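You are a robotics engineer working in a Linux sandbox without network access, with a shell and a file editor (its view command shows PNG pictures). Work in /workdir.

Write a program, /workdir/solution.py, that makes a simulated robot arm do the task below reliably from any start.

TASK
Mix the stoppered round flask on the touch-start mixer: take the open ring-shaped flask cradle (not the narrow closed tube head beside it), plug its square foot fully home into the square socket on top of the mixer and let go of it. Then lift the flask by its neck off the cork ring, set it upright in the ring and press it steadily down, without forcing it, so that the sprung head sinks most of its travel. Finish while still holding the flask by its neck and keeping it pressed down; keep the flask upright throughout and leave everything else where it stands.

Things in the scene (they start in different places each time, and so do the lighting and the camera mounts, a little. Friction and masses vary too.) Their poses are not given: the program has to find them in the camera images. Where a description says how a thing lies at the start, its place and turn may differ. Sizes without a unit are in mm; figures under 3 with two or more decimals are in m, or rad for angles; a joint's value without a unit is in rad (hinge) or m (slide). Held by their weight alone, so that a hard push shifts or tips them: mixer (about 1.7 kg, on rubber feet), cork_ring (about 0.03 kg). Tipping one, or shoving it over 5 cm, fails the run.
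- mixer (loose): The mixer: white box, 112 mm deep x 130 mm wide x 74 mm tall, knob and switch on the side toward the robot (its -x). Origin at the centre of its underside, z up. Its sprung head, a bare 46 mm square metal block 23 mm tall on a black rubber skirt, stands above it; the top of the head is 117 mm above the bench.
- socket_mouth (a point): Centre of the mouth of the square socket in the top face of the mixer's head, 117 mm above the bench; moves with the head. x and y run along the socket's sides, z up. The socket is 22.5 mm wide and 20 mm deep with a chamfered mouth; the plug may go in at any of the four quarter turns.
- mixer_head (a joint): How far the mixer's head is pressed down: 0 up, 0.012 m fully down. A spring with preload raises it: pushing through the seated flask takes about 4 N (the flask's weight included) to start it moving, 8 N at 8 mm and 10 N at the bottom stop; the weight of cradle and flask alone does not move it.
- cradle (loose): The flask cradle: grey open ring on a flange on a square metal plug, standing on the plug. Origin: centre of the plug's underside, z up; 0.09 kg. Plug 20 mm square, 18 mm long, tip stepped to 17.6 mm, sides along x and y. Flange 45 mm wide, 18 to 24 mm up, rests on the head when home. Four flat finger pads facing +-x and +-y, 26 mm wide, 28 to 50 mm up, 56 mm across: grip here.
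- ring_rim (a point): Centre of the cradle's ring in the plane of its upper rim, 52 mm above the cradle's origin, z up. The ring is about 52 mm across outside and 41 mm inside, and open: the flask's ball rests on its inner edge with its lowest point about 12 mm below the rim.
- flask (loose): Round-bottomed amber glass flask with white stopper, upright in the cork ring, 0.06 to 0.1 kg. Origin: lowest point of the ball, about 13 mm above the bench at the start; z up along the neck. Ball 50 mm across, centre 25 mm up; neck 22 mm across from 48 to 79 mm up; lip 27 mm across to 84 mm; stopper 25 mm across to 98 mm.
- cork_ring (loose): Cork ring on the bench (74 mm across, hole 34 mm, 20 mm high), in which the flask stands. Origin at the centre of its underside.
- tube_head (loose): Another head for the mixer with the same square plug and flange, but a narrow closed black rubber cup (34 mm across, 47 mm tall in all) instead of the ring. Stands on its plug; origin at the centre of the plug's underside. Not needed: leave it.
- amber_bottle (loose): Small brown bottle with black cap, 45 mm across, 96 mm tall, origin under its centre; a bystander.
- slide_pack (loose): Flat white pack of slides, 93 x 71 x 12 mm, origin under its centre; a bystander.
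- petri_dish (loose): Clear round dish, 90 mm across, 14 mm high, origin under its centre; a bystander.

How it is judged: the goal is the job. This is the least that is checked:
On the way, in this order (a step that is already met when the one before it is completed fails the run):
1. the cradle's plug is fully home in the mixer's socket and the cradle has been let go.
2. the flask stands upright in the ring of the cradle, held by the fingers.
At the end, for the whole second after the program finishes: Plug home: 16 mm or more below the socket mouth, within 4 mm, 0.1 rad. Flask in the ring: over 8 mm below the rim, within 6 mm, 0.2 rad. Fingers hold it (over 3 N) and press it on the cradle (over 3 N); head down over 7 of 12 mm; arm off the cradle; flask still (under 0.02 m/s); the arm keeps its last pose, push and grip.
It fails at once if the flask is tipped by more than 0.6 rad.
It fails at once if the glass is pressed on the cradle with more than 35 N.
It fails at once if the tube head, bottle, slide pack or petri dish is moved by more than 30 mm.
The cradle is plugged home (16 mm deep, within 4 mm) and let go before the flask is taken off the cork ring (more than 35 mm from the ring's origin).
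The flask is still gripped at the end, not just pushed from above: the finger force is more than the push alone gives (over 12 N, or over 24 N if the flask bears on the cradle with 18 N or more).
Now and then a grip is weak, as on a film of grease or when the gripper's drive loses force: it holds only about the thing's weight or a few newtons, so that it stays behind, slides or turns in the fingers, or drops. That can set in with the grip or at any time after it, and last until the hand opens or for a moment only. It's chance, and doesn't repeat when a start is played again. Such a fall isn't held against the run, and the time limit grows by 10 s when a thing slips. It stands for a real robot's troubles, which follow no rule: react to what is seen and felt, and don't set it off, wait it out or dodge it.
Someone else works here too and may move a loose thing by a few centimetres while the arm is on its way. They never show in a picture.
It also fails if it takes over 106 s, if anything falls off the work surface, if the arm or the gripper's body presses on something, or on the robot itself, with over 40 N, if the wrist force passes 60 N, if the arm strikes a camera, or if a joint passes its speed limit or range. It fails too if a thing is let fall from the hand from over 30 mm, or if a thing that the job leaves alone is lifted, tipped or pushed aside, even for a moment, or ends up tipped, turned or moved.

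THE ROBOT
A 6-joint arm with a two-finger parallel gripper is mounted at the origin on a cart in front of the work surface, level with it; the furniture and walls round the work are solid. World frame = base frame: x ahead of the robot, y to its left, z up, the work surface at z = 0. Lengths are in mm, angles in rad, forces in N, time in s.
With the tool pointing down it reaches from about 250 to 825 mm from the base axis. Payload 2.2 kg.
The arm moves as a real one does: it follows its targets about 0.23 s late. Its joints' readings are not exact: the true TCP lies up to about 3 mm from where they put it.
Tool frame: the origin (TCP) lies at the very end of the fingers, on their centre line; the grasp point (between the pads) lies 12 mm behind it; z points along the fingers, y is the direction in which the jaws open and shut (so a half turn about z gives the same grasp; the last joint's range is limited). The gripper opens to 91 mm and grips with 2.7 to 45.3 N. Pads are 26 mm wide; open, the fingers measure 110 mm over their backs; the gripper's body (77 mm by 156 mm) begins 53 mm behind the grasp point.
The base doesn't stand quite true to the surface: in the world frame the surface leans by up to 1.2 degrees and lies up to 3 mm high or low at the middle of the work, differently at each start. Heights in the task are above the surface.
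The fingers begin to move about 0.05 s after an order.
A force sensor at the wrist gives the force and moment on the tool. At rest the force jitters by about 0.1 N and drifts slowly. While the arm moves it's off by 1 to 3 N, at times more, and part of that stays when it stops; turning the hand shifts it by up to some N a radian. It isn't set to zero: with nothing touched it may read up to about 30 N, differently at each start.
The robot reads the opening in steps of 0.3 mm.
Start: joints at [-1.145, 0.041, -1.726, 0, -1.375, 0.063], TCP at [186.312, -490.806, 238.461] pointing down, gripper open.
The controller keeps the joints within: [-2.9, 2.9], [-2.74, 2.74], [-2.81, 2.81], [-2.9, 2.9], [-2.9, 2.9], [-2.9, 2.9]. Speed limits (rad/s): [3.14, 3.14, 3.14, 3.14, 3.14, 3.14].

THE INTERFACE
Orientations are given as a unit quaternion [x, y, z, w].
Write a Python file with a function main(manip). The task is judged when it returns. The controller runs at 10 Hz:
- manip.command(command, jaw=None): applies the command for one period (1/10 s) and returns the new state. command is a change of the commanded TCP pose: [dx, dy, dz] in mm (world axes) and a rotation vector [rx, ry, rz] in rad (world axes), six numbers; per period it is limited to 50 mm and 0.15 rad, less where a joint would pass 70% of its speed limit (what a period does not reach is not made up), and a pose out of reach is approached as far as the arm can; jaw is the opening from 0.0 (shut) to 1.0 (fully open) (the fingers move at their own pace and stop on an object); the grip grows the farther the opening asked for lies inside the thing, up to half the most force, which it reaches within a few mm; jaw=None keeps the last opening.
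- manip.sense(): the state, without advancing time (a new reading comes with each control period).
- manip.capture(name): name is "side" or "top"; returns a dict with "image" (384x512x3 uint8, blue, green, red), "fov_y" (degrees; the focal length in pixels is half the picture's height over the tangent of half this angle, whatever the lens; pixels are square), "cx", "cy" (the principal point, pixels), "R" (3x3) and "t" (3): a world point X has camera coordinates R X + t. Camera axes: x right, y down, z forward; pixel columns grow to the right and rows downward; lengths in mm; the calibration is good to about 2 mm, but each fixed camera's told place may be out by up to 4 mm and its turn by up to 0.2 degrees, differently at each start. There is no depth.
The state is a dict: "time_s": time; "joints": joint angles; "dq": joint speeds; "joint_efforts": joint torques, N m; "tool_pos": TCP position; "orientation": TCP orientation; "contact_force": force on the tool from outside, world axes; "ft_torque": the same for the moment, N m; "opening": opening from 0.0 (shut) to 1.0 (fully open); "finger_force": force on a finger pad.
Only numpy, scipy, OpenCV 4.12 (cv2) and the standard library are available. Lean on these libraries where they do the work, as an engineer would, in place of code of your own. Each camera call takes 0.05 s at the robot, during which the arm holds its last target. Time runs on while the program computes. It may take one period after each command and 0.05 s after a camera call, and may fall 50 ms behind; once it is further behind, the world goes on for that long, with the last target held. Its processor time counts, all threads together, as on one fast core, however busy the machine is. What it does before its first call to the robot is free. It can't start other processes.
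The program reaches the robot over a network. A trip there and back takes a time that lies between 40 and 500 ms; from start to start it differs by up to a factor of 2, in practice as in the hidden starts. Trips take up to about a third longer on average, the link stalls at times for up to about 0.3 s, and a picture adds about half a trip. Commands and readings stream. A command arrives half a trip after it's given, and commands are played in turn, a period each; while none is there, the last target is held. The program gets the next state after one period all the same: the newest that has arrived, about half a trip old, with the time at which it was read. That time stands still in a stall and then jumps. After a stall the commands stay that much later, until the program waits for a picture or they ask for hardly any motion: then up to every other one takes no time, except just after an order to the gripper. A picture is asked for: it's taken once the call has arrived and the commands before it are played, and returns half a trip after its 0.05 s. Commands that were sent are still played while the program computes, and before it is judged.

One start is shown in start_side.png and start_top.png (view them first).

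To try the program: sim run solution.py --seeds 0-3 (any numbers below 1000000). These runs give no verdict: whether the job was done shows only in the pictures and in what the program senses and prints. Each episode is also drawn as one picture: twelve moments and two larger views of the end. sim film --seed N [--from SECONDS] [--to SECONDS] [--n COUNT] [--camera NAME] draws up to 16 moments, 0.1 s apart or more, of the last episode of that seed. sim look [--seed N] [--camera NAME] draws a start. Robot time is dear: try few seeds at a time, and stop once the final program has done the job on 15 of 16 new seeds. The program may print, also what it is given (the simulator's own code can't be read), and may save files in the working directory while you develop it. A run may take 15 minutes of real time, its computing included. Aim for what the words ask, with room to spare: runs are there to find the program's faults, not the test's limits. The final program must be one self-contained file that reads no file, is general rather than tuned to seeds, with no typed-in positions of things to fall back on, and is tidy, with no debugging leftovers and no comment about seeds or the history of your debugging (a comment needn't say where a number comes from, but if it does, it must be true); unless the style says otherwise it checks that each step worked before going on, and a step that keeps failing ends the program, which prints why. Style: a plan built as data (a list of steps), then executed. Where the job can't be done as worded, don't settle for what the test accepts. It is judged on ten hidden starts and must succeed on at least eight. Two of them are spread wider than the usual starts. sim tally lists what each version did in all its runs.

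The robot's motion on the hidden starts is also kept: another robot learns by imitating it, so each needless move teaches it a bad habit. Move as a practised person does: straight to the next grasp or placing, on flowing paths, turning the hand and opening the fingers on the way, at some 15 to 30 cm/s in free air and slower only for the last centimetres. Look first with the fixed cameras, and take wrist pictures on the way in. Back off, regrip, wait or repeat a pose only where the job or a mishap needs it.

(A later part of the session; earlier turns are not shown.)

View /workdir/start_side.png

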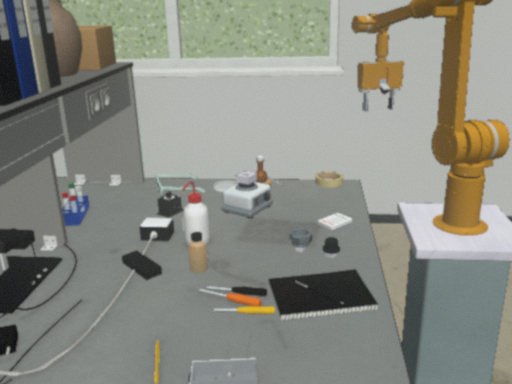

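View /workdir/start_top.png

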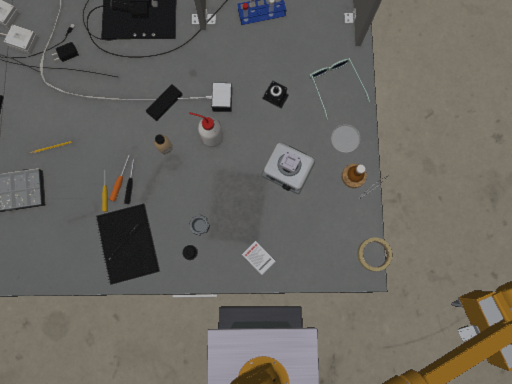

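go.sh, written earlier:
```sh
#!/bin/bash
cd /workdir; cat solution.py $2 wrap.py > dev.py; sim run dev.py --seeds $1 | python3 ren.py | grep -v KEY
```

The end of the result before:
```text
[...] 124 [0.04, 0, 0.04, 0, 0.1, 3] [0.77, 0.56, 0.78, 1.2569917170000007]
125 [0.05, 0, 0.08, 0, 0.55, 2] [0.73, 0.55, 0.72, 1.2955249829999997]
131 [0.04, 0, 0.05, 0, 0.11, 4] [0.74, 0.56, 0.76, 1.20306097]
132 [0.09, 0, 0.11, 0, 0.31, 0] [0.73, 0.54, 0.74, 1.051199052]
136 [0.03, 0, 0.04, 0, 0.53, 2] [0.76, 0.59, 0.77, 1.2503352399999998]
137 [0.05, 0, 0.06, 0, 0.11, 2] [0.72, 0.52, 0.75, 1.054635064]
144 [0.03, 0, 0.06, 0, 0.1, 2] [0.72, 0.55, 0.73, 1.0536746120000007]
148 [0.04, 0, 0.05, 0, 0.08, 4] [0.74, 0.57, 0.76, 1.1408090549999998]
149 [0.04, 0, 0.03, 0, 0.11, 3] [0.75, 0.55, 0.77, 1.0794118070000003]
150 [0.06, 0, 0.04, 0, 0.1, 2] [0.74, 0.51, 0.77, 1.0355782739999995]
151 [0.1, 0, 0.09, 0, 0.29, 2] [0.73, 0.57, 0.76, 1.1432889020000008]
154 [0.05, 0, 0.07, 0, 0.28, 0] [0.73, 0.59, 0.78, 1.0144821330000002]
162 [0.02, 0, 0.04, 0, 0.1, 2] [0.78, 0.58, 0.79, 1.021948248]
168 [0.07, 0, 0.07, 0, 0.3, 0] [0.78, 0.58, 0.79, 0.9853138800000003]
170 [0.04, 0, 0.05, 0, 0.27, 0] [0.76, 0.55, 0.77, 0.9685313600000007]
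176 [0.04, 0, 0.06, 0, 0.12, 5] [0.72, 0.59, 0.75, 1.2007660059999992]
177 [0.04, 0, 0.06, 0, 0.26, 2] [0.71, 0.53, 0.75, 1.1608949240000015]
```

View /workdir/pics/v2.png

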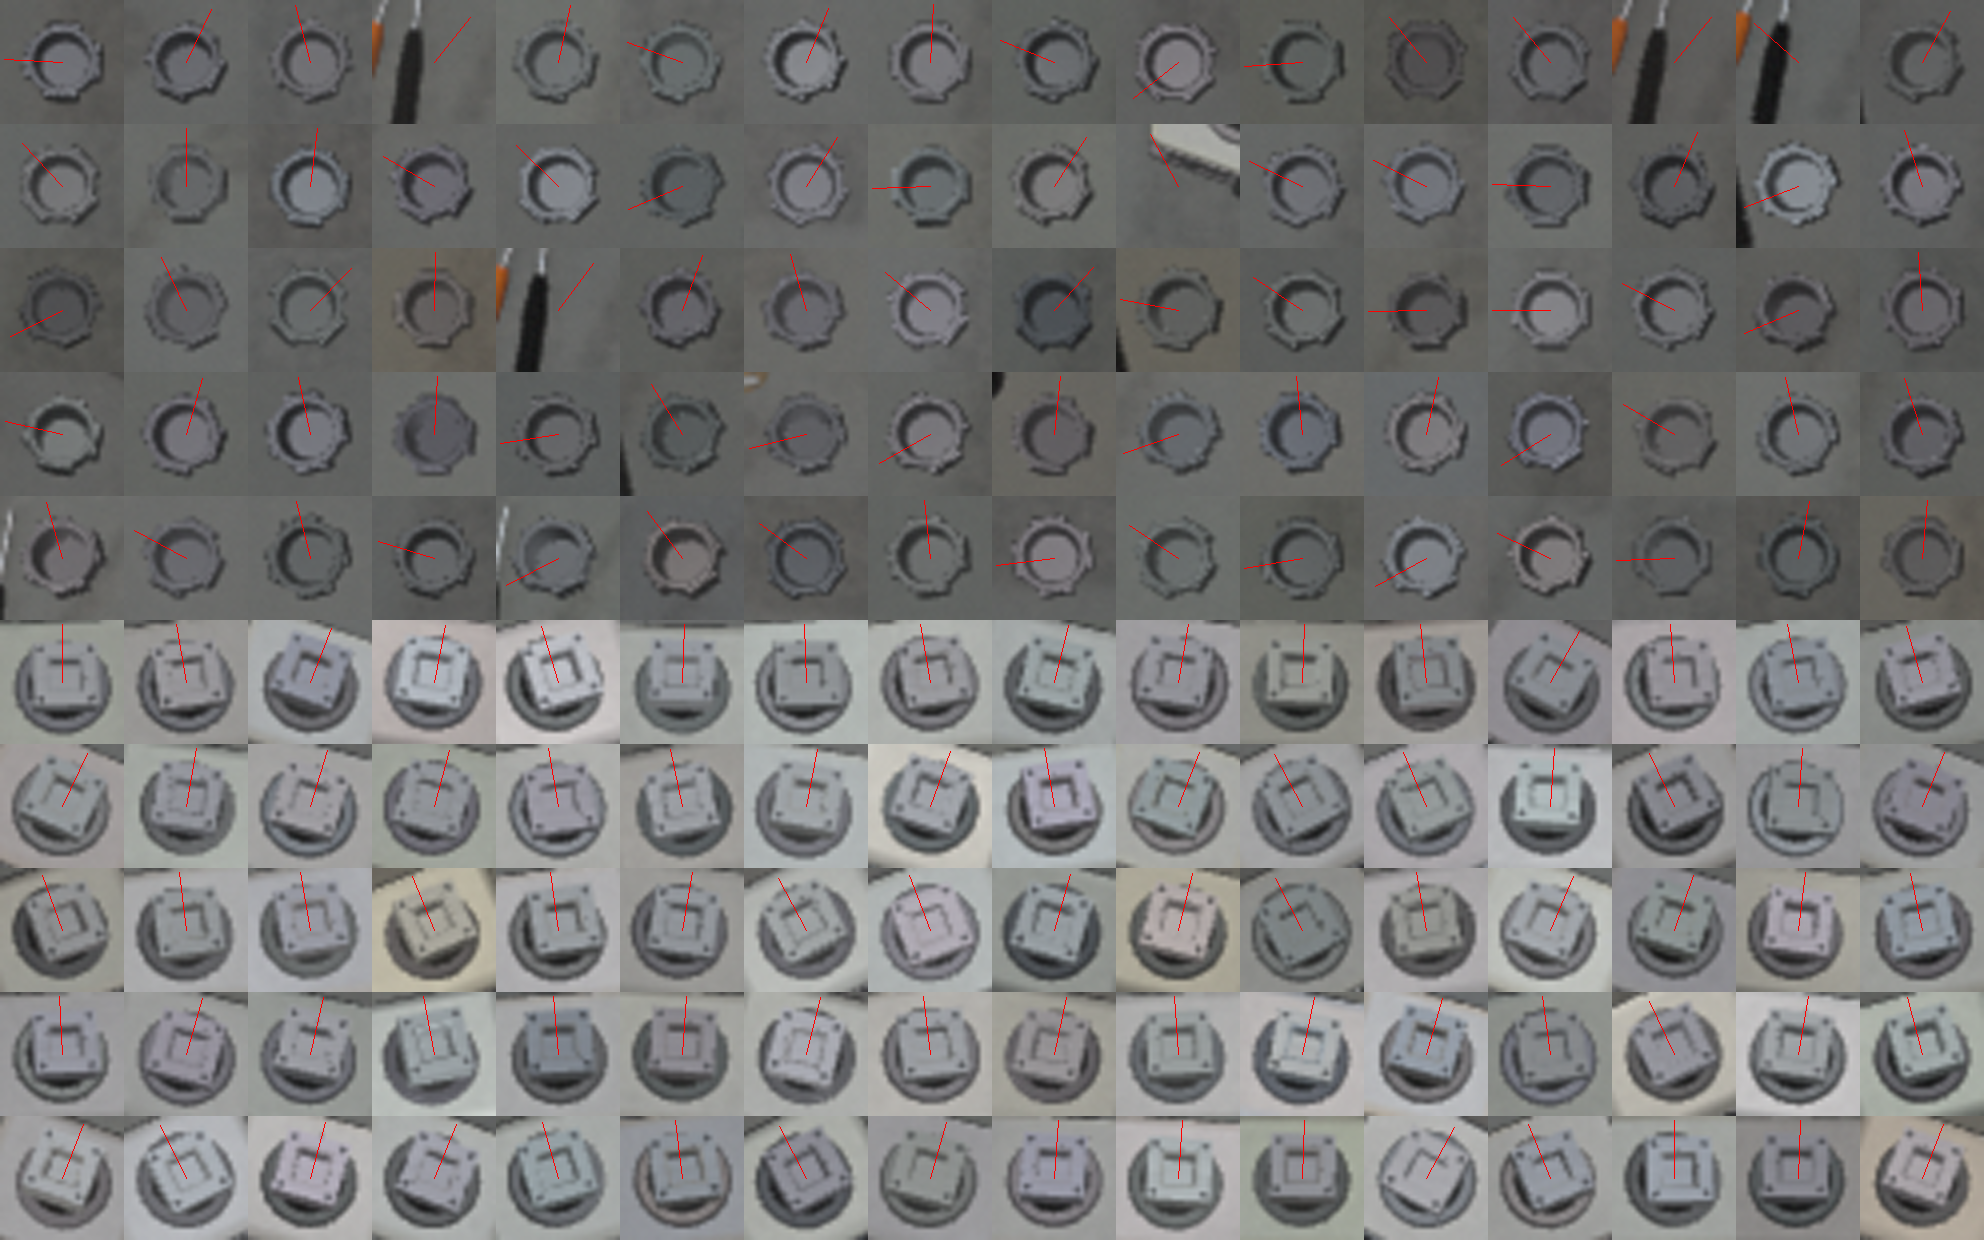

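```bash
cd /workdir && cat -n solution.py
```

```bash
cd /workdir && cat t14.py go.sh wrap.py; sim tally
```

```text
     1	"""Plug the flask cradle into the mixer, then press the flask down in it.
     2	
     3	Things are found by fitting their shapes to the two fixed cameras. The hand's body is
     4	fitted in the same way, which ties the cameras to the arm's own readings close to
     5	each target. The last millimetres of each placing are done by feel.
     6	Lengths are in mm, angles in rad, forces in N; the tool always points down.
     7	"""
     8	from dataclasses import dataclass, replace
     9	from typing import Callable, NamedTuple
    10	
    11	import cv2
    12	import numpy as np
    13	from scipy.optimize import least_squares
    14	from scipy.spatial.transform import Rotation
    15	
    16	cv2.setNumThreads(1)
    17	
    18	QUARTER = np.pi / 2
    19	UP = np.array([0.0, 0.0, 1.0])
    20	
    21	SOCKET_HEIGHT = 117
    22	PLUG_LENGTH = 18
    23	HOME = SOCKET_HEIGHT - PLUG_LENGTH   # height of the plugged cradle's origin
    24	RIM = HOME + 52                      # and of its rim
    25	FLASK_BOTTOM = 13                    # height of the ball's lowest point in the cork ring
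    26	SEAT = RIM - 12 - FLASK_BOTTOM       # how much higher the flask stands in the plugged cradle
    27	
    28	
    29	class Setback(Exception):
    30	    """A step did not work; the plan goes on at the step named `resume` (default: the same)."""
    31	
    32	    def __init__(self, why, resume=None, fatal=False):
    33	        super().__init__(why)
    34	        self.resume, self.fatal = resume, fatal
    35	
    36	
    37	# ------------------------------------------------------------------ shapes
    38	
    39	def turn(yaw):
    40	    c, s = np.cos(yaw), np.sin(yaw)
    41	    return np.array([[c, -s, 0], [s, c, 0], [0, 0, 1]])
    42	
    43	
    44	def drum(*levels, sides=32):
    45	    """Corner points of a round solid, from (radius, height) pairs."""
    46	    a = np.linspace(0, 2 * np.pi, sides, endpoint=False)
    47	    return np.vstack([np.c_[r * np.cos(a), r * np.sin(a), np.full(sides, z)] for r, z in levels])
    48	
    49	
    50	def block(half_x, half_y, *heights, corner=0.0):
    51	    """Corner points of an upright box whose vertical edges are rounded by `corner`."""
    52	    post = drum(*[(corner, z) for z in heights], sides=8)
    53	    return np.vstack([post + [i * (half_x - corner), j * (half_y - corner), 0]
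    54	                      for i in (-1, 1) for j in (-1, 1)])
    55	
    56	
    57	def ball(radius, height):
    58	    return drum(*[(radius * np.cos(a), height + radius * np.sin(a)) for a in np.linspace(-1.4, 1.4, 9)])
    59	
    60	
    61	# How the picture changes on stepping into a part, as weights on blue, green and red.
    62	BRIGHT = np.ones(3) / 3
    63	DARK = -BRIGHT
    64	AMBER = np.array([-1.0, 0.0, 1.0])
    65	RED = np.array([0.0, -1.0, 1.0])
    66	EITHER = np.zeros(3)
    67	COVER = None  # the part only hides what is behind it
    68	
    69	
    70	@dataclass(frozen=True, eq=False)
    71	class Shape:
    72	    """A thing standing on the bench, with its origin on the bench under its axis."""
    73	    name: str
    74	    circles: list          # level circles that give it away from above: (radius, height, contrast)
    75	    outline: list          # convex parts from back to front: (corner points, contrast)
    76	    columns: list          # the room it takes: (x, y, radius, height)
    77	    drawing: list = None   # flat tones from back to front: (corner points, tone[, only over this tone])
    78	    patch: tuple = None    # (radius in pixels, height of the centre) of the area the drawing covers
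    79	    shades: tuple = None   # two tones, of which the first is clearly the lighter
    80	    square: bool = False   # its turn matters, up to quarter turns
    81	
    82	
    83	MIXER = Shape(
    84	    "mixer", circles=[(35, 77, DARK), (56, 70, BRIGHT)],
    85	    outline=[(block(56, 65, 5, 17, corner=10), EITHER),
    86	             (np.vstack([block(52, 60, 17, 68, corner=10), block(47, 55, 74, corner=6)]), EITHER),
    87	             (drum((34, 74), (34, 78)), DARK),
    88	             (drum((24, 79), (21, 94)), DARK),
    89	             (block(23, 23, 94, 117, corner=2), EITHER)],
    90	    columns=[(i * 28, j * 35, 40, 74) for i in (-1, 1) for j in (-1, 1)] + [(0, 0, 33, 117)],
    91	    drawing=[(drum((34, 74), (34, 79)), 1), (drum((32.5, 79)), 2), (drum((25, 79), (21, 94)), 3),
    92	             (block(23, 23, 94, 117, corner=2), 4), (block(23, 23, 117, corner=2), 5),
    93	             (block(13, 13, 117), 6), (block(11, 11, 115), 7), (block(11, 11, 99), 8, 7)]
    94	    + [(drum((2, 117), sides=8) + [i * 18, j * 18, 0], 9) for i in (-1, 1) for j in (-1, 1)],
    95	    patch=(15, 85), shades=(0, 3), square=True)
    96	
    97	CRADLE = Shape(
    98	    "cradle", circles=[(21.5, 52, DARK), (16, 28, BRIGHT)],
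    99	    outline=[(drum((22.5, 18), (22.5, 24)), EITHER), (drum((28, 28), (28, 51)), EITHER),
   100	             (drum((20.5, 52)), DARK)],
   101	    columns=[(0, 0, 31, 52)],
   102	    drawing=[(drum((22.5, 18), (22.5, 24)), 1), (drum((24.5, 28), (26, 52)), 1),
   103	             (block(27.5, 12, 28, 50), 1), (block(12, 27.5, 28, 50), 1),
   104	             (block(27.5, 12, 50), 2), (block(12, 27.5, 50), 2), (drum((26, 52)), 2),
   105	             (drum((20.5, 52)), 3), (drum((17, 28)), 4, 3)],
   106	    patch=(13, 40), shades=(2, 3), square=True)
   107	
   108	FLASK = Shape(
   109	    "flask", circles=[(37, 15, AMBER), (12.5, 108, BRIGHT)],
   110	    outline=[(drum((37, 0), (37, 20)), AMBER), (ball(25, 38), DARK), (drum((11, 61), (11, 92)), DARK),
   111	             (drum((13.5, 92), (13.5, 97)), COVER), (drum((12.5, 97), (12.5, 111)), BRIGHT)],
   112	    columns=[(0, 0, 37, 63), (0, 0, 14, 111)],
   113	    drawing=[(drum((36.5, 0), (36.5, 20)), 1), (drum((35, 20)), 2), (ball(25, 38), 3),
   114	             (drum((11, 61), (13.5, 97)), 4), (drum((12.5, 97), (12.5, 111)), 5), (drum((12, 111)), 6)],
   115	    patch=(16, 40), shades=(6, 3))
   116	
   117	LOADED_MIXER = replace(
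   118	    MIXER, name="mixer with the cradle",
   119	    circles=[MIXER.circles[1]] + [(r, z + HOME, contrast) for r, z, contrast in CRADLE.circles],
   120	    outline=MIXER.outline + [(drum((23, SOCKET_HEIGHT), (31, HOME + 28), (31, RIM)), COVER)],
   121	    columns=MIXER.columns + [(0, 0, 31, RIM)],
   122	    drawing=MIXER.drawing[:5] + [(corners + HOME * UP, *(tone + 5 for tone in tones))
   123	                                 for corners, *tones in CRADLE.drawing],
   124	    patch=(14, 105), shades=(7, 8))
   125	
   126	BYSTANDERS = [
   127	    Shape("tube head", circles=[(22.5, 25, DARK)], columns=[(0, 0, 23, 47)],
   128	          outline=[(drum((22.5, 18), (22.5, 24), (17, 47)), DARK)]),
   129	    Shape("amber bottle", circles=[(12.5, 92, DARK), (23, 55, AMBER)], columns=[(0, 0, 23, 96)],
   130	          outline=[(drum((22, 0), (22, 70)), AMBER), (drum((12.5, 80), (12.5, 96)), DARK)]),
   131	    Shape("wash bottle", circles=[(16, 138, RED)], columns=[(0, 0, 35, 140), (0, 0, 25, 185)],
   132	          outline=[(drum((16, 125), (16, 140)), RED)])]
   133	
   134	# The hand's body with its grey top plate and the wrist, measured from the TCP.
   135	HAND = [(block(21, 77, 84.5, 170.5, corner=2), AMBER), (block(19, 72, 171.5), -AMBER),
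   136	        (drum((18, 171.5), (18, 290)), COVER)]
   137	# Room the hand takes: (centre x, half x, half y, underside) of fingers, body and wrist camera.
   138	HAND_ROOM = [(0, 13, 49, 0), (0, 23, 78, 65), (-40, 20, 16, 60)]
   139	
   140	
   141	# ------------------------------------------------------------------ seeing
   142	
   143	def sample(image, pixels):
   144	    return cv2.remap(image, pixels.astype(np.float32), None, cv2.INTER_CUBIC)
   145	
   146	
   147	def best_shift(score, *grids):
   148	    """Maximise `score` over ever finer grids of plane shifts, each given as (reach, step)."""
   149	    best = np.zeros(2)
   150	    for reach, step in grids:
   151	        a = np.arange(-reach, reach + step / 2, step)
   152	        shifts = best + np.stack(np.meshgrid(a, a), -1).reshape(-1, 2)
   153	        scores = score(shifts)
   154	        best = shifts[scores.argmax()]
   155	    return scores.max(), best
   156	
   157	
   158	class View:
   159	    """One picture with its camera."""
   160	
   161	    def __init__(self, shot):
   162	        self.image = shot["image"].astype(np.float32)
   163	        f = self.image.shape[0] / 2 / np.tan(np.radians(shot["fov_y"]) / 2)
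   164	        lens = np.array([[f, 0, shot["cx"]], [0, f, shot["cy"]], [0, 0, 1]])
   165	        self.P = lens @ np.c_[shot["R"], shot["t"]]
   166	        self.slopes = [cv2.Scharr(self.image, -1, *d, scale=1 / 32) for d in ((1, 0), (0, 1))]
   167	
   168	    def project(self, points):
   169	        p = points @ self.P[:, :3].T + self.P[:, 3]
   170	        return p[..., :2] / p[..., 2:]
   171	
   172	    def depth(self, point):
   173	        return self.P[2] @ np.r_[point, 1]
   174	
   175	    def plane(self, z):
   176	        """Homography from the level plane at height z to the picture."""
   177	        return np.c_[self.P[:, :2], self.P[:, 2] * z + self.P[:, 3]]
   178	
   179	    def on_bench(self, pixel):
   180	        x, y, w = np.linalg.solve(self.plane(0), np.r_[pixel, 1])
   181	        return np.array([x / w, y / w, 0.0])
   182	
   183	    def candidates(self, shape, count, taken=()):
   184	        """The `count` bench points in front of the arm over which a thing's circles show best."""
   185	        cell, corner, size = 2.5, np.array([250.0, -500.0]), (250, 400)
   186	        scores = []
   187	        for radius, height, contrast in shape.circles:
   188	            warp = self.plane(height) @ [[cell, 0, corner[0]], [0, cell, corner[1]], [0, 0, 1]]
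   189	            flat = cv2.warpPerspective(self.image @ contrast.astype(np.float32), warp, size,
   190	                                       flags=cv2.INTER_LINEAR | cv2.WARP_INVERSE_MAP)
   191	            slope = [cv2.Scharr(flat, -1, *d, scale=1 / 32) for d in ((1, 0), (0, 1))]
   192	            norm = np.hypot(*slope) + 3
   193	            r = radius / cell
   194	            v, u = np.mgrid[-int(r) - 3:int(r) + 4, -int(r) - 3:int(r) + 4]
   195	            ring = np.exp(-(np.hypot(u, v) - r) ** 2)
   196	            ring /= -r * ring.sum()
   197	            scores.append(sum(cv2.filter2D(g / norm, -1, ring * d) for g, d in zip(slope, (u, v))))
   198	        score = np.min(scores, 0)
   199	        for pos in taken:
   200	            cv2.circle(score, np.round((pos[:2] - corner) / cell).astype(int), round(60 / cell), -1, -1)
   201	        found = []
   202	        for _ in range(count):
   203	            peak = cv2.minMaxLoc(score)[3]
   204	            found.append(np.r_[corner + cell * np.array(peak), 0.0])
   205	            cv2.circle(score, peak, 5, -1, -1)
   206	        return found
   207	
   208	    def edges(self, parts, pos, yaw):
   209	        """Points along the visible outlines of `parts`, their inward normals and contrasts."""
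   210	        points, normals, contrasts = np.zeros((0, 2)), np.zeros((0, 2)), np.zeros((0, 3))
   211	        for corners, contrast in parts:
   212	            pixels = self.project(corners @ turn(yaw).T + pos).astype(np.float32)
   213	            hull = cv2.convexHull(pixels)[:, 0].astype(float)
   214	            side = np.roll(hull, -1, 0) - hull
   215	            length = np.hypot(*side.T) + 1e-9
   216	            inward = side[:, ::-1] * [-1, 1] / length[:, None]
   217	            seen = (points @ inward.T - (hull * inward).sum(1)).min(1) < -0.7
   218	            points, normals, contrasts = points[seen], normals[seen], contrasts[seen]
   219	            if contrast is not COVER:
   220	                start = np.cumsum(length) - length
   221	                s = np.arange(0.6, length.sum(), 1.2)
   222	                k = np.searchsorted(start, s) - 1
   223	                points = np.vstack([points, hull[k] + side[k] * ((s - start[k]) / length[k])[:, None]])
   224	                normals = np.vstack([normals, inward[k]])
   225	                contrasts = np.vstack([contrasts, np.tile(contrast, (len(s), 1))])
   226	        return [a.astype(np.float32) for a in (points, normals, contrasts)]
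   227	
   228	    def match(self, parts, pos, yaw, reach):
   229	        """Slide an outline up to `reach` pixels: (support from 0 to 1, best shift in pixels)."""
   230	        points, normals, contrasts = self.edges(parts, pos, yaw)
   231	        if len(points) < 10:
   232	            return 0.0, np.zeros(2)
   233	        signed = contrasts.any(1)
   234	        weights = np.where(signed[:, None], contrasts, BRIGHT.astype(np.float32))
   235	
   236	        def support(shifts):
   237	            gx, gy = (np.einsum("spc,pc->sp", sample(g, points + shifts[:, None]), weights) for g in self.slopes)
   238	            across = gx * normals[:, 0] + gy * normals[:, 1]
   239	            along = np.abs(gy * normals[:, 0] - gx * normals[:, 1])
   240	            edge = np.maximum(np.where(signed, across, np.abs(across)) - along, 0)
   241	            return (edge / (edge + 10)).mean(1)
   242	
   243	        return best_shift(support, (reach, 1), (0.8, 0.4), (0.2, 0.1))
   244	
   245	    def likeness(self, before, parts, pos, yaw, height):
   246	        """A function of level shifts: the share of a thing's outline that looks as it did `before`."""
   247	        points, normals, _ = self.edges(parts, pos, yaw)
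   248	        if len(points) < 10:
   249	            return lambda shifts: np.zeros(len(shifts))
   250	        points = np.vstack([points, points + normals])[::1 + len(points) // 150]
   251	        colours = sample(before.image, points[None])
   252	        level = cv2.perspectiveTransform(points[None], np.linalg.inv(self.plane(height)))
   253	
   254	        def share(shifts):
   255	            change = sample(self.image, cv2.perspectiveTransform(level + shifts[:, None], self.plane(height))) - colours
   256	            return np.exp(-(change ** 2).mean(2) / 8 ** 2).mean(1)
   257	
   258	        return share
   259	
   260	    def compare(self, shape, pos, yaw):
   261	        """Draw the thing in best-fitting tones: (share of the patch left unexplained, better pos)."""
   262	        half, fine = shape.patch[0], 5
   263	        n = 2 * half + 1
   264	        centre = np.round(self.project(pos + UP * shape.patch[1]))
   265	        patch = cv2.getRectSubPix(self.image, (n, n), tuple(centre))
   266	        tones = np.zeros((n * fine, n * fine), np.uint8)
   267	        for corners, tone, *under in shape.drawing:
   268	            p = (self.project(corners @ turn(yaw).T + pos) - centre + half + 0.5) * fine - 0.5
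   269	            hull = cv2.convexHull(np.round(p * 16).astype(np.int32))
   270	            mask = cv2.fillConvexPoly(np.zeros_like(tones), hull, 1, shift=4) > 0
< truncated lines 271-601 >
...  601	        arm, scene = self.arm, self.scene
   602	        was = scene.position(shape)
   603	        aside = turn(min(190 / np.linalg.norm(was[:2]), 0.5)) @ was
   604	        aside[2] = max(arm.target[2], 230)
   605	        arm.move(np.r_[arm.target[:2], aside[2]], aside)
   606	        scene.capture("side", "top")
   607	        scene.note_bystanders()
   608	        if not scene.sight(shape):
   609	            raise Setback(f"the {shape.name} cannot be found standing upright", fatal=True)
   610	
   611	    def reach(self, shape, pose, align, **options):
   612	        """Go to `pose()` above a thing and check there that it has not been moved meanwhile."""
   613	        arm, scene = self.arm, self.scene
   614	        for _ in range(4):
   615	            # The joints have play, so the cameras are only aligned with a hand that is on its way down.
   616	            if self.travel(*pose(), drop=25 if align else 0, **options) and align:
   617	                arm.hold(2)
   618	                for camera in ("side", "top"):
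   619	                    scene.capture(camera)
   620	                    arm.refresh()
   621	                    scene.align(camera, arm.pos, arm.yaw)
   622	            else:
   623	                scene.capture("side")
   624	                arm.refresh()
   625	            moved = scene.follow(shape)
   626	            if moved is None:
   627	                print(f"lost sight of the {shape.name}")
   628	                self.find_again(shape)
   629	            elif moved < 5:
   630	                return
   631	            else:
   632	                print(f"the {shape.name} has moved by {moved:.0f} mm")
   633	        raise Setback(f"the {shape.name} keeps moving")
   634	
   635	    def placing(self, height, yaw):
   636	        """The TCP position that puts the held thing's origin `height` up the mixer's axis."""
   637	        return self.scene.position(self.scene.mixer) + height * UP - turn(yaw) @ self.offset
   638	
   639	    def close_on(self, grip, pos):
   640	        """Grip the thing at `pos`, afresh if the fingers meet it but hold it weakly."""
   641	        arm = self.arm
   642	        for _ in range(3):
   643	            firm = arm.until(lambda: arm.squeeze > FIRM, 12, jaw=grip.width - 14)
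   644	            why = f"no firm grip on the {grip.shape.name} ({arm.opening:.0f} mm, {arm.squeeze:.0f} N)"
   645	            met = abs(arm.opening - grip.width) < 3
   646	            if firm and met:
   647	                self.held, self.picked = grip, arm.target
   648	                self.offset = (pos - arm.pos) @ turn(arm.yaw) * [1, 0, 1]
   649	                return
   650	            self.open_from(grip)
   651	            if not met:
   652	                break
   653	            print(why)
   654	        self.astray = not met
   655	        raise Setback(why, resume=f"approach {grip.shape.name}")
   656	
   657	    def open_from(self, grip):
   658	        if not self.arm.until(lambda: self.arm.opening > grip.width + 3, 15, jaw=grip.clear):
   659	            raise Setback("the fingers do not open")
   660	        self.held = None
   661	
   662	    def watch_grip(self):
   663	        arm, grip, name = self.arm, self.held, self.held.shape.name
   664	        if arm.opening < grip.width - 7:
   665	            self.held = None
   666	            self.astray = np.linalg.norm(arm.pos - self.picked) > 65
   667	            raise Setback(f"the {name} has slipped out of the fingers", resume=f"approach {name}")
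   668	        if arm.squeeze < FIRM and np.linalg.norm(arm.target - self.picked) < 18:
   669	            arm.move(self.picked)
   670	            arm.hold(3)
   671	            self.open_from(grip)
   672	            raise Setback(f"the grip on the {name} gave way on lifting", resume=f"grasp {name}")
   673	
   674	    def note_sag(self, parts):
   675	        """Allow for the held thing having slid down between the fingers."""
   676	        arm = self.arm
   677	        hand = self.scene.hand_shift("side", arm.pos, arm.yaw)
   678	        sag = self.scene.sag(parts, arm.pos + turn(arm.yaw) @ self.offset, arm.yaw, hand, (-9, 37))
   679	        if abs(sag) > 6:
   680	            print(f"the {self.held.shape.name} has slid {sag} mm in the fingers")
   681	            self.offset[2] -= sag
   682	
   683	    def feel_down(self, spot, free, floor):
   684	        """Go down at `spot` until something bears; returns that height, or None on reaching `floor`.
   685	
   686	        Nothing is expected above `free`. Below it the target waits for the late readings.
   687	        """
   688	        arm = self.arm
   689	        first = len(arm.felt)
   690	        last_free, touches = arm.pos[2], []
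   691	        for _ in range(60):
   692	            limit = max(min(last_free, free) - LEASH, floor)
   693	            change = np.r_[np.clip(spot - arm.target[:2], -2, 2), np.clip(0.5 * (limit - arm.target[2]), -5, 0)]
   694	            arm.step(arm.target + change)
   695	            if self.rest is None:
   696	                if len(arm.felt) == first + 4:   # these readings date from before the descent
   697	                    self.rest = np.mean(arm.felt[first:], 0)
   698	                continue
   699	            push = arm.force[2] - self.rest[2]
   700	            if push > TOUCH:
   701	                touches.append(arm.pos[2])
   702	                if len(touches) == 2:
   703	                    return np.clip(arm.pos[2] + (push - PRELOAD) / SPRING, touches[0], last_free)
   704	            else:
   705	                last_free, touches = arm.pos[2], []
   706	                if last_free < floor + 2:
   707	                    break
   708	        return None
   709	
   710	    def slide_in(self):
   711	        """The plug bears on the head: slide away from the side that touches until the head springs up."""
   712	        arm = self.arm
   713	        lever = SENSOR - self.offset[2]
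   714	        start = arm.target
   715	        for _ in range(10):
   716	            fx, fy, fz, mx, my, _ = arm.hold(8) - self.rest
   717	            if fz < TOUCH:
   718	                return
   719	            touch = np.array([-my - lever * fx, mx - lever * fy, 0])
   720	            if np.linalg.norm(arm.target - start) > 9:
   721	                break
   722	            print("slide", touch / fz, fx, fy, fz, arm.pos)
   723	            arm.step(arm.target - 1.8 * touch / np.linalg.norm(touch))
   724	        raise Setback("the plug does not find the socket", resume="carry cradle")
   725	
   726	    def regrip_flask(self):
   727	        """Take a fresh grip on the flask while it stands in the ring."""
   728	        arm = self.arm
   729	        pos = self.scene.position(LOADED_MIXER) + SEAT * UP
   730	        goal = pos + FLASK_GRIP.height * UP
   731	        if arm.target[2] < goal[2]:
   732	            arm.move(np.r_[arm.target[:2], goal[2]], speed=40)   # let the head come up before letting go
   733	        self.open_from(FLASK_GRIP)
   734	        arm.move(goal, speed=80)
   735	        self.rest = arm.hold(5) - [0, 0, FLASK_WEIGHT, 0, 0, 0]
   736	        try:
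   737	            self.close_on(FLASK_GRIP, pos)
   738	        except Setback as setback:
   739	            raise Setback(f"{setback} in the ring", fatal=True)
   740	
   741	    # -- steps
   742	
   743	    def survey(self):
   744	        self.scene.capture("side", "top")
   745	        for shape in (MIXER, FLASK, CRADLE):
   746	            if not self.scene.sight(shape):
   747	                raise Setback(f"the {shape.name} cannot be found")
   748	        self.scene.note_bystanders()
   749	
   750	    def approach(self, grip, align):
   751	        def pose():
   752	            pos = self.scene.position(grip.shape)
   753	            return pos + grip.hover * UP, self.best_yaw(grip, pos)
   754	
   755	        if self.astray:
   756	            self.find_again(grip.shape)
   757	            self.astray = False
   758	        self.reach(grip.shape, pose, align, jaw=grip.clear)
   759	
   760	    def grasp(self, grip):
   761	        arm, name = self.arm, grip.shape.name
   762	        pos = self.scene.position(grip.shape)
   763	        goal, rest = pos + grip.height * UP, arm.force
   764	
   765	        def watch_way():
   766	            if (arm.force - rest)[2] > 7:
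   767	                arm.move(pos + grip.hover * UP, accel=3000)
   768	                raise Setback(f"the fingers struck something above the {name}", resume=f"approach {name}")
   769	
   770	        drop = np.clip(arm.target[2] - goal[2] - 15, 0, 40)
   771	        arm.move(goal + drop * UP, drop=drop, speed=150, accel=400, watch=watch_way)
   772	        arm.until(watch_way, 2)
   773	        self.close_on(grip, pos)
   774	
   775	    def carry_cradle(self):
   776	        def pose():
   777	            yaws = within_range(self.scene.seen[MIXER].yaw + QUARTER * np.arange(-4, 5),
   778	                                self.scene.position(MIXER), 2.5)
   779	            yaw = min(yaws, key=lambda a: abs(a - self.arm.yaw))
   780	            return self.placing(SOCKET_HEIGHT + 25, yaw), yaw
   781	
   782	        self.reach(MIXER, pose, True, hang=-self.offset[2], watch=self.watch_grip)
   783	        self.watch_grip()
   784	        self.note_sag(CRADLE.outline)
   785	
   786	    def plug(self):
   787	        arm = self.arm
   788	        mouth = self.placing(SOCKET_HEIGHT, arm.yaw)
   789	        spot, self.rest = mouth[:2], None
   790	        for _ in range(4):
   791	            stop = self.feel_down(spot, mouth[2] + 2, mouth[2] - PLUG_LENGTH - 7)
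   792	            print("plug", stop and mouth[2] - stop)
   793	            if stop is None or stop < mouth[2] - PLUG_LENGTH / 2:
   794	                self.sure = stop is not None and abs(mouth[2] - stop - PLUG_LENGTH) < 5
   795	                return
   796	            self.slide_in()
   797	            spot = arm.pos[:2] + SIDE_GIVE * (arm.force[:2] - self.rest[:2])
   798	        raise Setback("the plug does not go home", resume="carry cradle")
   799	
   800	    def let_go(self):
   801	        arm, scene = self.arm, self.scene
   802	        spot = arm.pos
   803	        self.open_from(CRADLE_GRIP)
   804	        if not self.sure:
   805	            mixer = scene.position(MIXER)
   806	            arm.move(np.r_[spot[:2], mixer[2] + RIM + PLUG_LENGTH + 25])
   807	            scene.capture("side")
   808	            offset = scene.expect("side", mixer) - scene.views["side"].project(mixer)
   809	            proud = -scene.sag(CRADLE.outline, mixer + HOME * UP, 0.0, offset, (-24, 4))
   810	            if proud > 3:
   811	                pos = np.r_[spot[:2] + (turn(arm.yaw) @ self.offset)[:2], mixer[2] + HOME + proud]
   812	                arm.move(np.r_[spot[:2], pos[2] + CRADLE_GRIP.height], speed=100)
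   813	                arm.hold(2)
   814	                self.close_on(CRADLE_GRIP, pos)
   815	                raise Setback(f"the cradle stands {proud} mm proud of its home", resume="carry cradle")
   816	        scene.plugged()
   817	
   818	    def carry_flask(self):
   819	        def pose():
   820	            return self.placing(SEAT + 35, self.arm.yaw), self.arm.yaw
   821	
   822	        try:
   823	            self.reach(LOADED_MIXER, pose, False, hang=-self.offset[2] - FLASK_BOTTOM, watch=self.watch_grip)
   824	            self.watch_grip()
   825	            self.note_sag(FLASK.outline[1:3])
   826	        except Setback:
   827	            if self.held or np.linalg.norm((self.arm.pos - pose()[0])[:2]) > 10:
   828	                raise
   829	            print("the flask has slipped out above the ring")
   830	            self.regrip_flask()
   831	        else:
   832	            self.rest = None
   833	
   834	    def seat_flask(self):
   835	        arm = self.arm
   836	        seat = self.placing(SEAT, arm.yaw)
   837	        stop = self.feel_down(seat[:2], seat[2] + 6, seat[2] - 9)
   838	        print("seat", stop and seat[2] - stop, arm.opening)
   839	        if stop is None or abs(stop + self.offset[2] - self.scene.position(LOADED_MIXER)[2] - SEAT - 1) > 6 \
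   840	                or abs(self.offset[2] + FLASK_GRIP.height) > 6:
   841	            self.regrip_flask()
   842	            raise Setback("the flask has slid in the fingers")
   843	        self.seat = np.r_[seat[:2], stop]
   844	
   845	    def press(self):
   846	        arm = self.arm
   847	        goal = self.seat - (SINK + GIVE) * UP
   848	        for _ in range(5):
   849	            arm.move(goal, speed=20)
   850	            push = (arm.hold(10) - self.rest)[2]
   851	            sunk = self.seat[2] - arm.pos[2]
   852	            short = max(SINK - sunk, SINK - (push - PRELOAD) / SPRING)
   853	            print("pressed", sunk, push, arm.squeeze, arm.opening)
   854	            if arm.squeeze < FIRM or arm.opening < FLASK_GRIP.width - 7 or short > 1.5 and sunk + short > SINK + 5:
   855	                self.regrip_flask()
   856	                raise Setback("the flask slides in the fingers under the push", resume="seat flask")
   857	            if push > 15:
   858	                short = -1.5
   859	            elif short < 1.5:
   860	                return
   861	            goal = goal - short * UP
   862	        raise Setback("the head does not settle at most of its travel")
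   863	
   864	
   865	class Step(NamedTuple):
   866	    name: str
   867	    action: Callable
   868	    args: tuple = ()
   869	    tries: int = 4
   870	
   871	
   872	PLAN = [
   873	    Step("survey", Job.survey, tries=2),
   874	    Step("approach cradle", Job.approach, (CRADLE_GRIP, True)),
   875	    Step("grasp cradle", Job.grasp, (CRADLE_GRIP,)),
   876	    Step("carry cradle", Job.carry_cradle),
   877	    Step("plug", Job.plug, tries=3),
   878	    Step("let go", Job.let_go, tries=3),
   879	    Step("approach flask", Job.approach, (FLASK_GRIP, False)),
   880	    Step("grasp flask", Job.grasp, (FLASK_GRIP,)),
   881	    Step("carry flask", Job.carry_flask),
   882	    Step("seat flask", Job.seat_flask),
   883	    Step("press", Job.press),
   884	]
   885	
   886	
   887	def main(manip):
   888	    job = Job(manip)
   889	    names = [step.name for step in PLAN]
   890	    failures = dict.fromkeys(names, 0)
   891	    index = 0
   892	    while index < len(PLAN):
   893	        step = PLAN[index]
   894	        try:
   895	            step.action(job, *step.args)
   896	            index += 1
   897	        except Setback as setback:
   898	            failures[step.name] += 1
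   899	            if setback.fatal or failures[step.name] == step.tries:
   900	                print(f"giving up at '{step.name}': {setback}")
   901	                return
   902	            print(f"{step.name}: {setback}")
   903	            index = names.index(setback.resume or step.name)
   904	    print("done: the flask is held pressed down in the cradle")
```

```text
import solution as S,pickle,numpy as np,cv2,glob
from multiprocessing import Pool
sh=dict(pickle.load(open('data/s3.pkl','rb'))['top'][0])
def f(k):
    im=cv2.imread('looks/look_%d.png'%k);v=S.View(dict(sh,image=im));o=[];T=[];K=[];import time;t0=time.process_time()
    for s in (S.MIXER,S.FLASK,S.CRADLE):
        e,p,y=v.find(s,K);c=v.candidates(s,12,K);K.append(p);r=int(np.argmin([np.linalg.norm(a-p) for a in c]));o+=[round(float(e),2),r]
        t=cv2.resize(cv2.getRectSubPix(im,(31,31),tuple(v.project(p+[0,0,s.patch[1]]).round())),(124,124),interpolation=2)
        if s.square:
            d=np.array([-np.sin(y),-np.cos(y)]);cv2.line(t,(62,62),tuple((62+d*58).astype(int)),(0,0,255),1)
        T.append(t)
    b=[round(float(max(v.match(s.outline,p,0,0)[0] for p in v.candidates(s,3))),2) for s in S.BYSTANDERS]
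    return k,o,b+[time.process_time()-t0+.45],T
R=Pool(4).map(f,range(100,100+len(glob.glob('looks/*'))));R=(R*2)[:80]
A=np.array([r[1]+r[2] for r in R]);print(A.min(0),A.max(0),np.median(A,0))
for k,o,b,T in R:
    if max(o[0::2])>.2 or max(o[1::2])>1 or min(b)<.45:print(k,o,b)
cv2.imwrite('pics/v2.png',np.vstack([np.hstack([r[3][2] for r in R[i:i+16]]) for i in range(0,80,16)]+[np.hstack([r[3][0] for r in R[i:i+16]]) for i in range(0,80,16)]))
#!/bin/bash
cd /workdir; cat solution.py $2 wrap.py > dev.py; sim run dev.py --seeds $1 | python3 ren.py | grep -v KEY

# ---- development wrapper
import pickle as _pk, traceback as _tb, builtins as _bi
_main = main
class _Rec:
    def __init__(s, m): s.m=m; s.log=[]; s.shots=[]; s.cmd=None; s.step=''; s.jaw=None
    def sense(s):
        st=s.m.sense()
        if s.cmd is None: s.cmd=np.r_[st['tool_pos'],-1.208]
        return st
    def command(s,c,jaw=None):
        st=s.m.command(c,jaw); s.cmd=s.cmd+[c[0],c[1],c[2],c[5]]
        if jaw is not None: s.jaw=jaw
        s.log.append((s.step,s.cmd,s.jaw,st)); return st
    def capture(s,n):
        r=s.m.capture(n); s.shots.append((s.step,n,r,s.m.sense(),s.cmd)); return r
def main(manip):
    global PLAN, print
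    np.set_printoptions(precision=1,suppress=True,linewidth=200)
    r=_Rec(manip); marks=[]
    def print(*a): _bi.print('%.1f'%manip.sense()['time_s'],*a)
    def w(st):
        def f(job,*a):
            r.step=st.name; marks.append('%s@%.1f'%(st.name.replace(' ','_'),manip.sense()['time_s'])); return st.action(job,*a)
        return st._replace(action=f)
    PLAN=[w(s) for s in PLAN]
    try: _main(r)
    except Exception: _bi.print(_tb.format_exc())
    _bi.print(*marks)
    k='%d'%(abs(r.shots[0][2]['t'][0])*1e6); _bi.print('KEY',k)
    _pk.dump((r.log,r.shots),open('data/k_%s.pkl'%k,'wb'))
version 1, grab.py: 2 runs, on seeds 0-1; peak wrist force 0 N, highest fall 0 mm, largest shift of a thing to be left alone 0 mm
version 2, grab.py: 12 runs, on seeds 0-11; peak wrist force 0 N, highest fall 0 mm, largest shift of a thing to be left alone 0 mm
version 3, ex1.py: 1 runs, on seeds 0; peak wrist force 1 N, highest fall 0 mm, largest shift of a thing to be left alone 0 mm
version 4, ex2.py: 1 runs, on seeds 0; peak wrist force 1 N, highest fall 0 mm, largest shift of a thing to be left alone 0 mm
version 5, dev.py: 3 runs, on seeds 0-2; peak wrist force 46 N, highest fall 557 mm, largest shift of a thing to be left alone 7 mm
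version 6, dev.py: 4 runs, on seeds 0-3; peak wrist force 9 N, highest fall 2 mm, largest shift of a thing to be left alone 1 mm
version 7, dev.py: 5 runs, on seeds 1-5; peak wrist force 9 N, highest fall 0 mm, largest shift of a thing to be left alone 0 mm
version 8, dev.py: 2 runs, on seeds 3-4; peak wrist force 7 N, highest fall 0 mm, largest shift of a thing to be left alone 0 mm
version 9, dev.py: 6 runs, on seeds 2-7; peak wrist force 9 N, highest fall 3 mm, largest shift of a thing to be left alone 2 mm
version 10, dev.py: 8 runs, on seeds 8-15; peak wrist force 10 N, highest fall 2 mm, largest shift of a thing to be left alone 2 mm
The program as it stands hasn't run.
```

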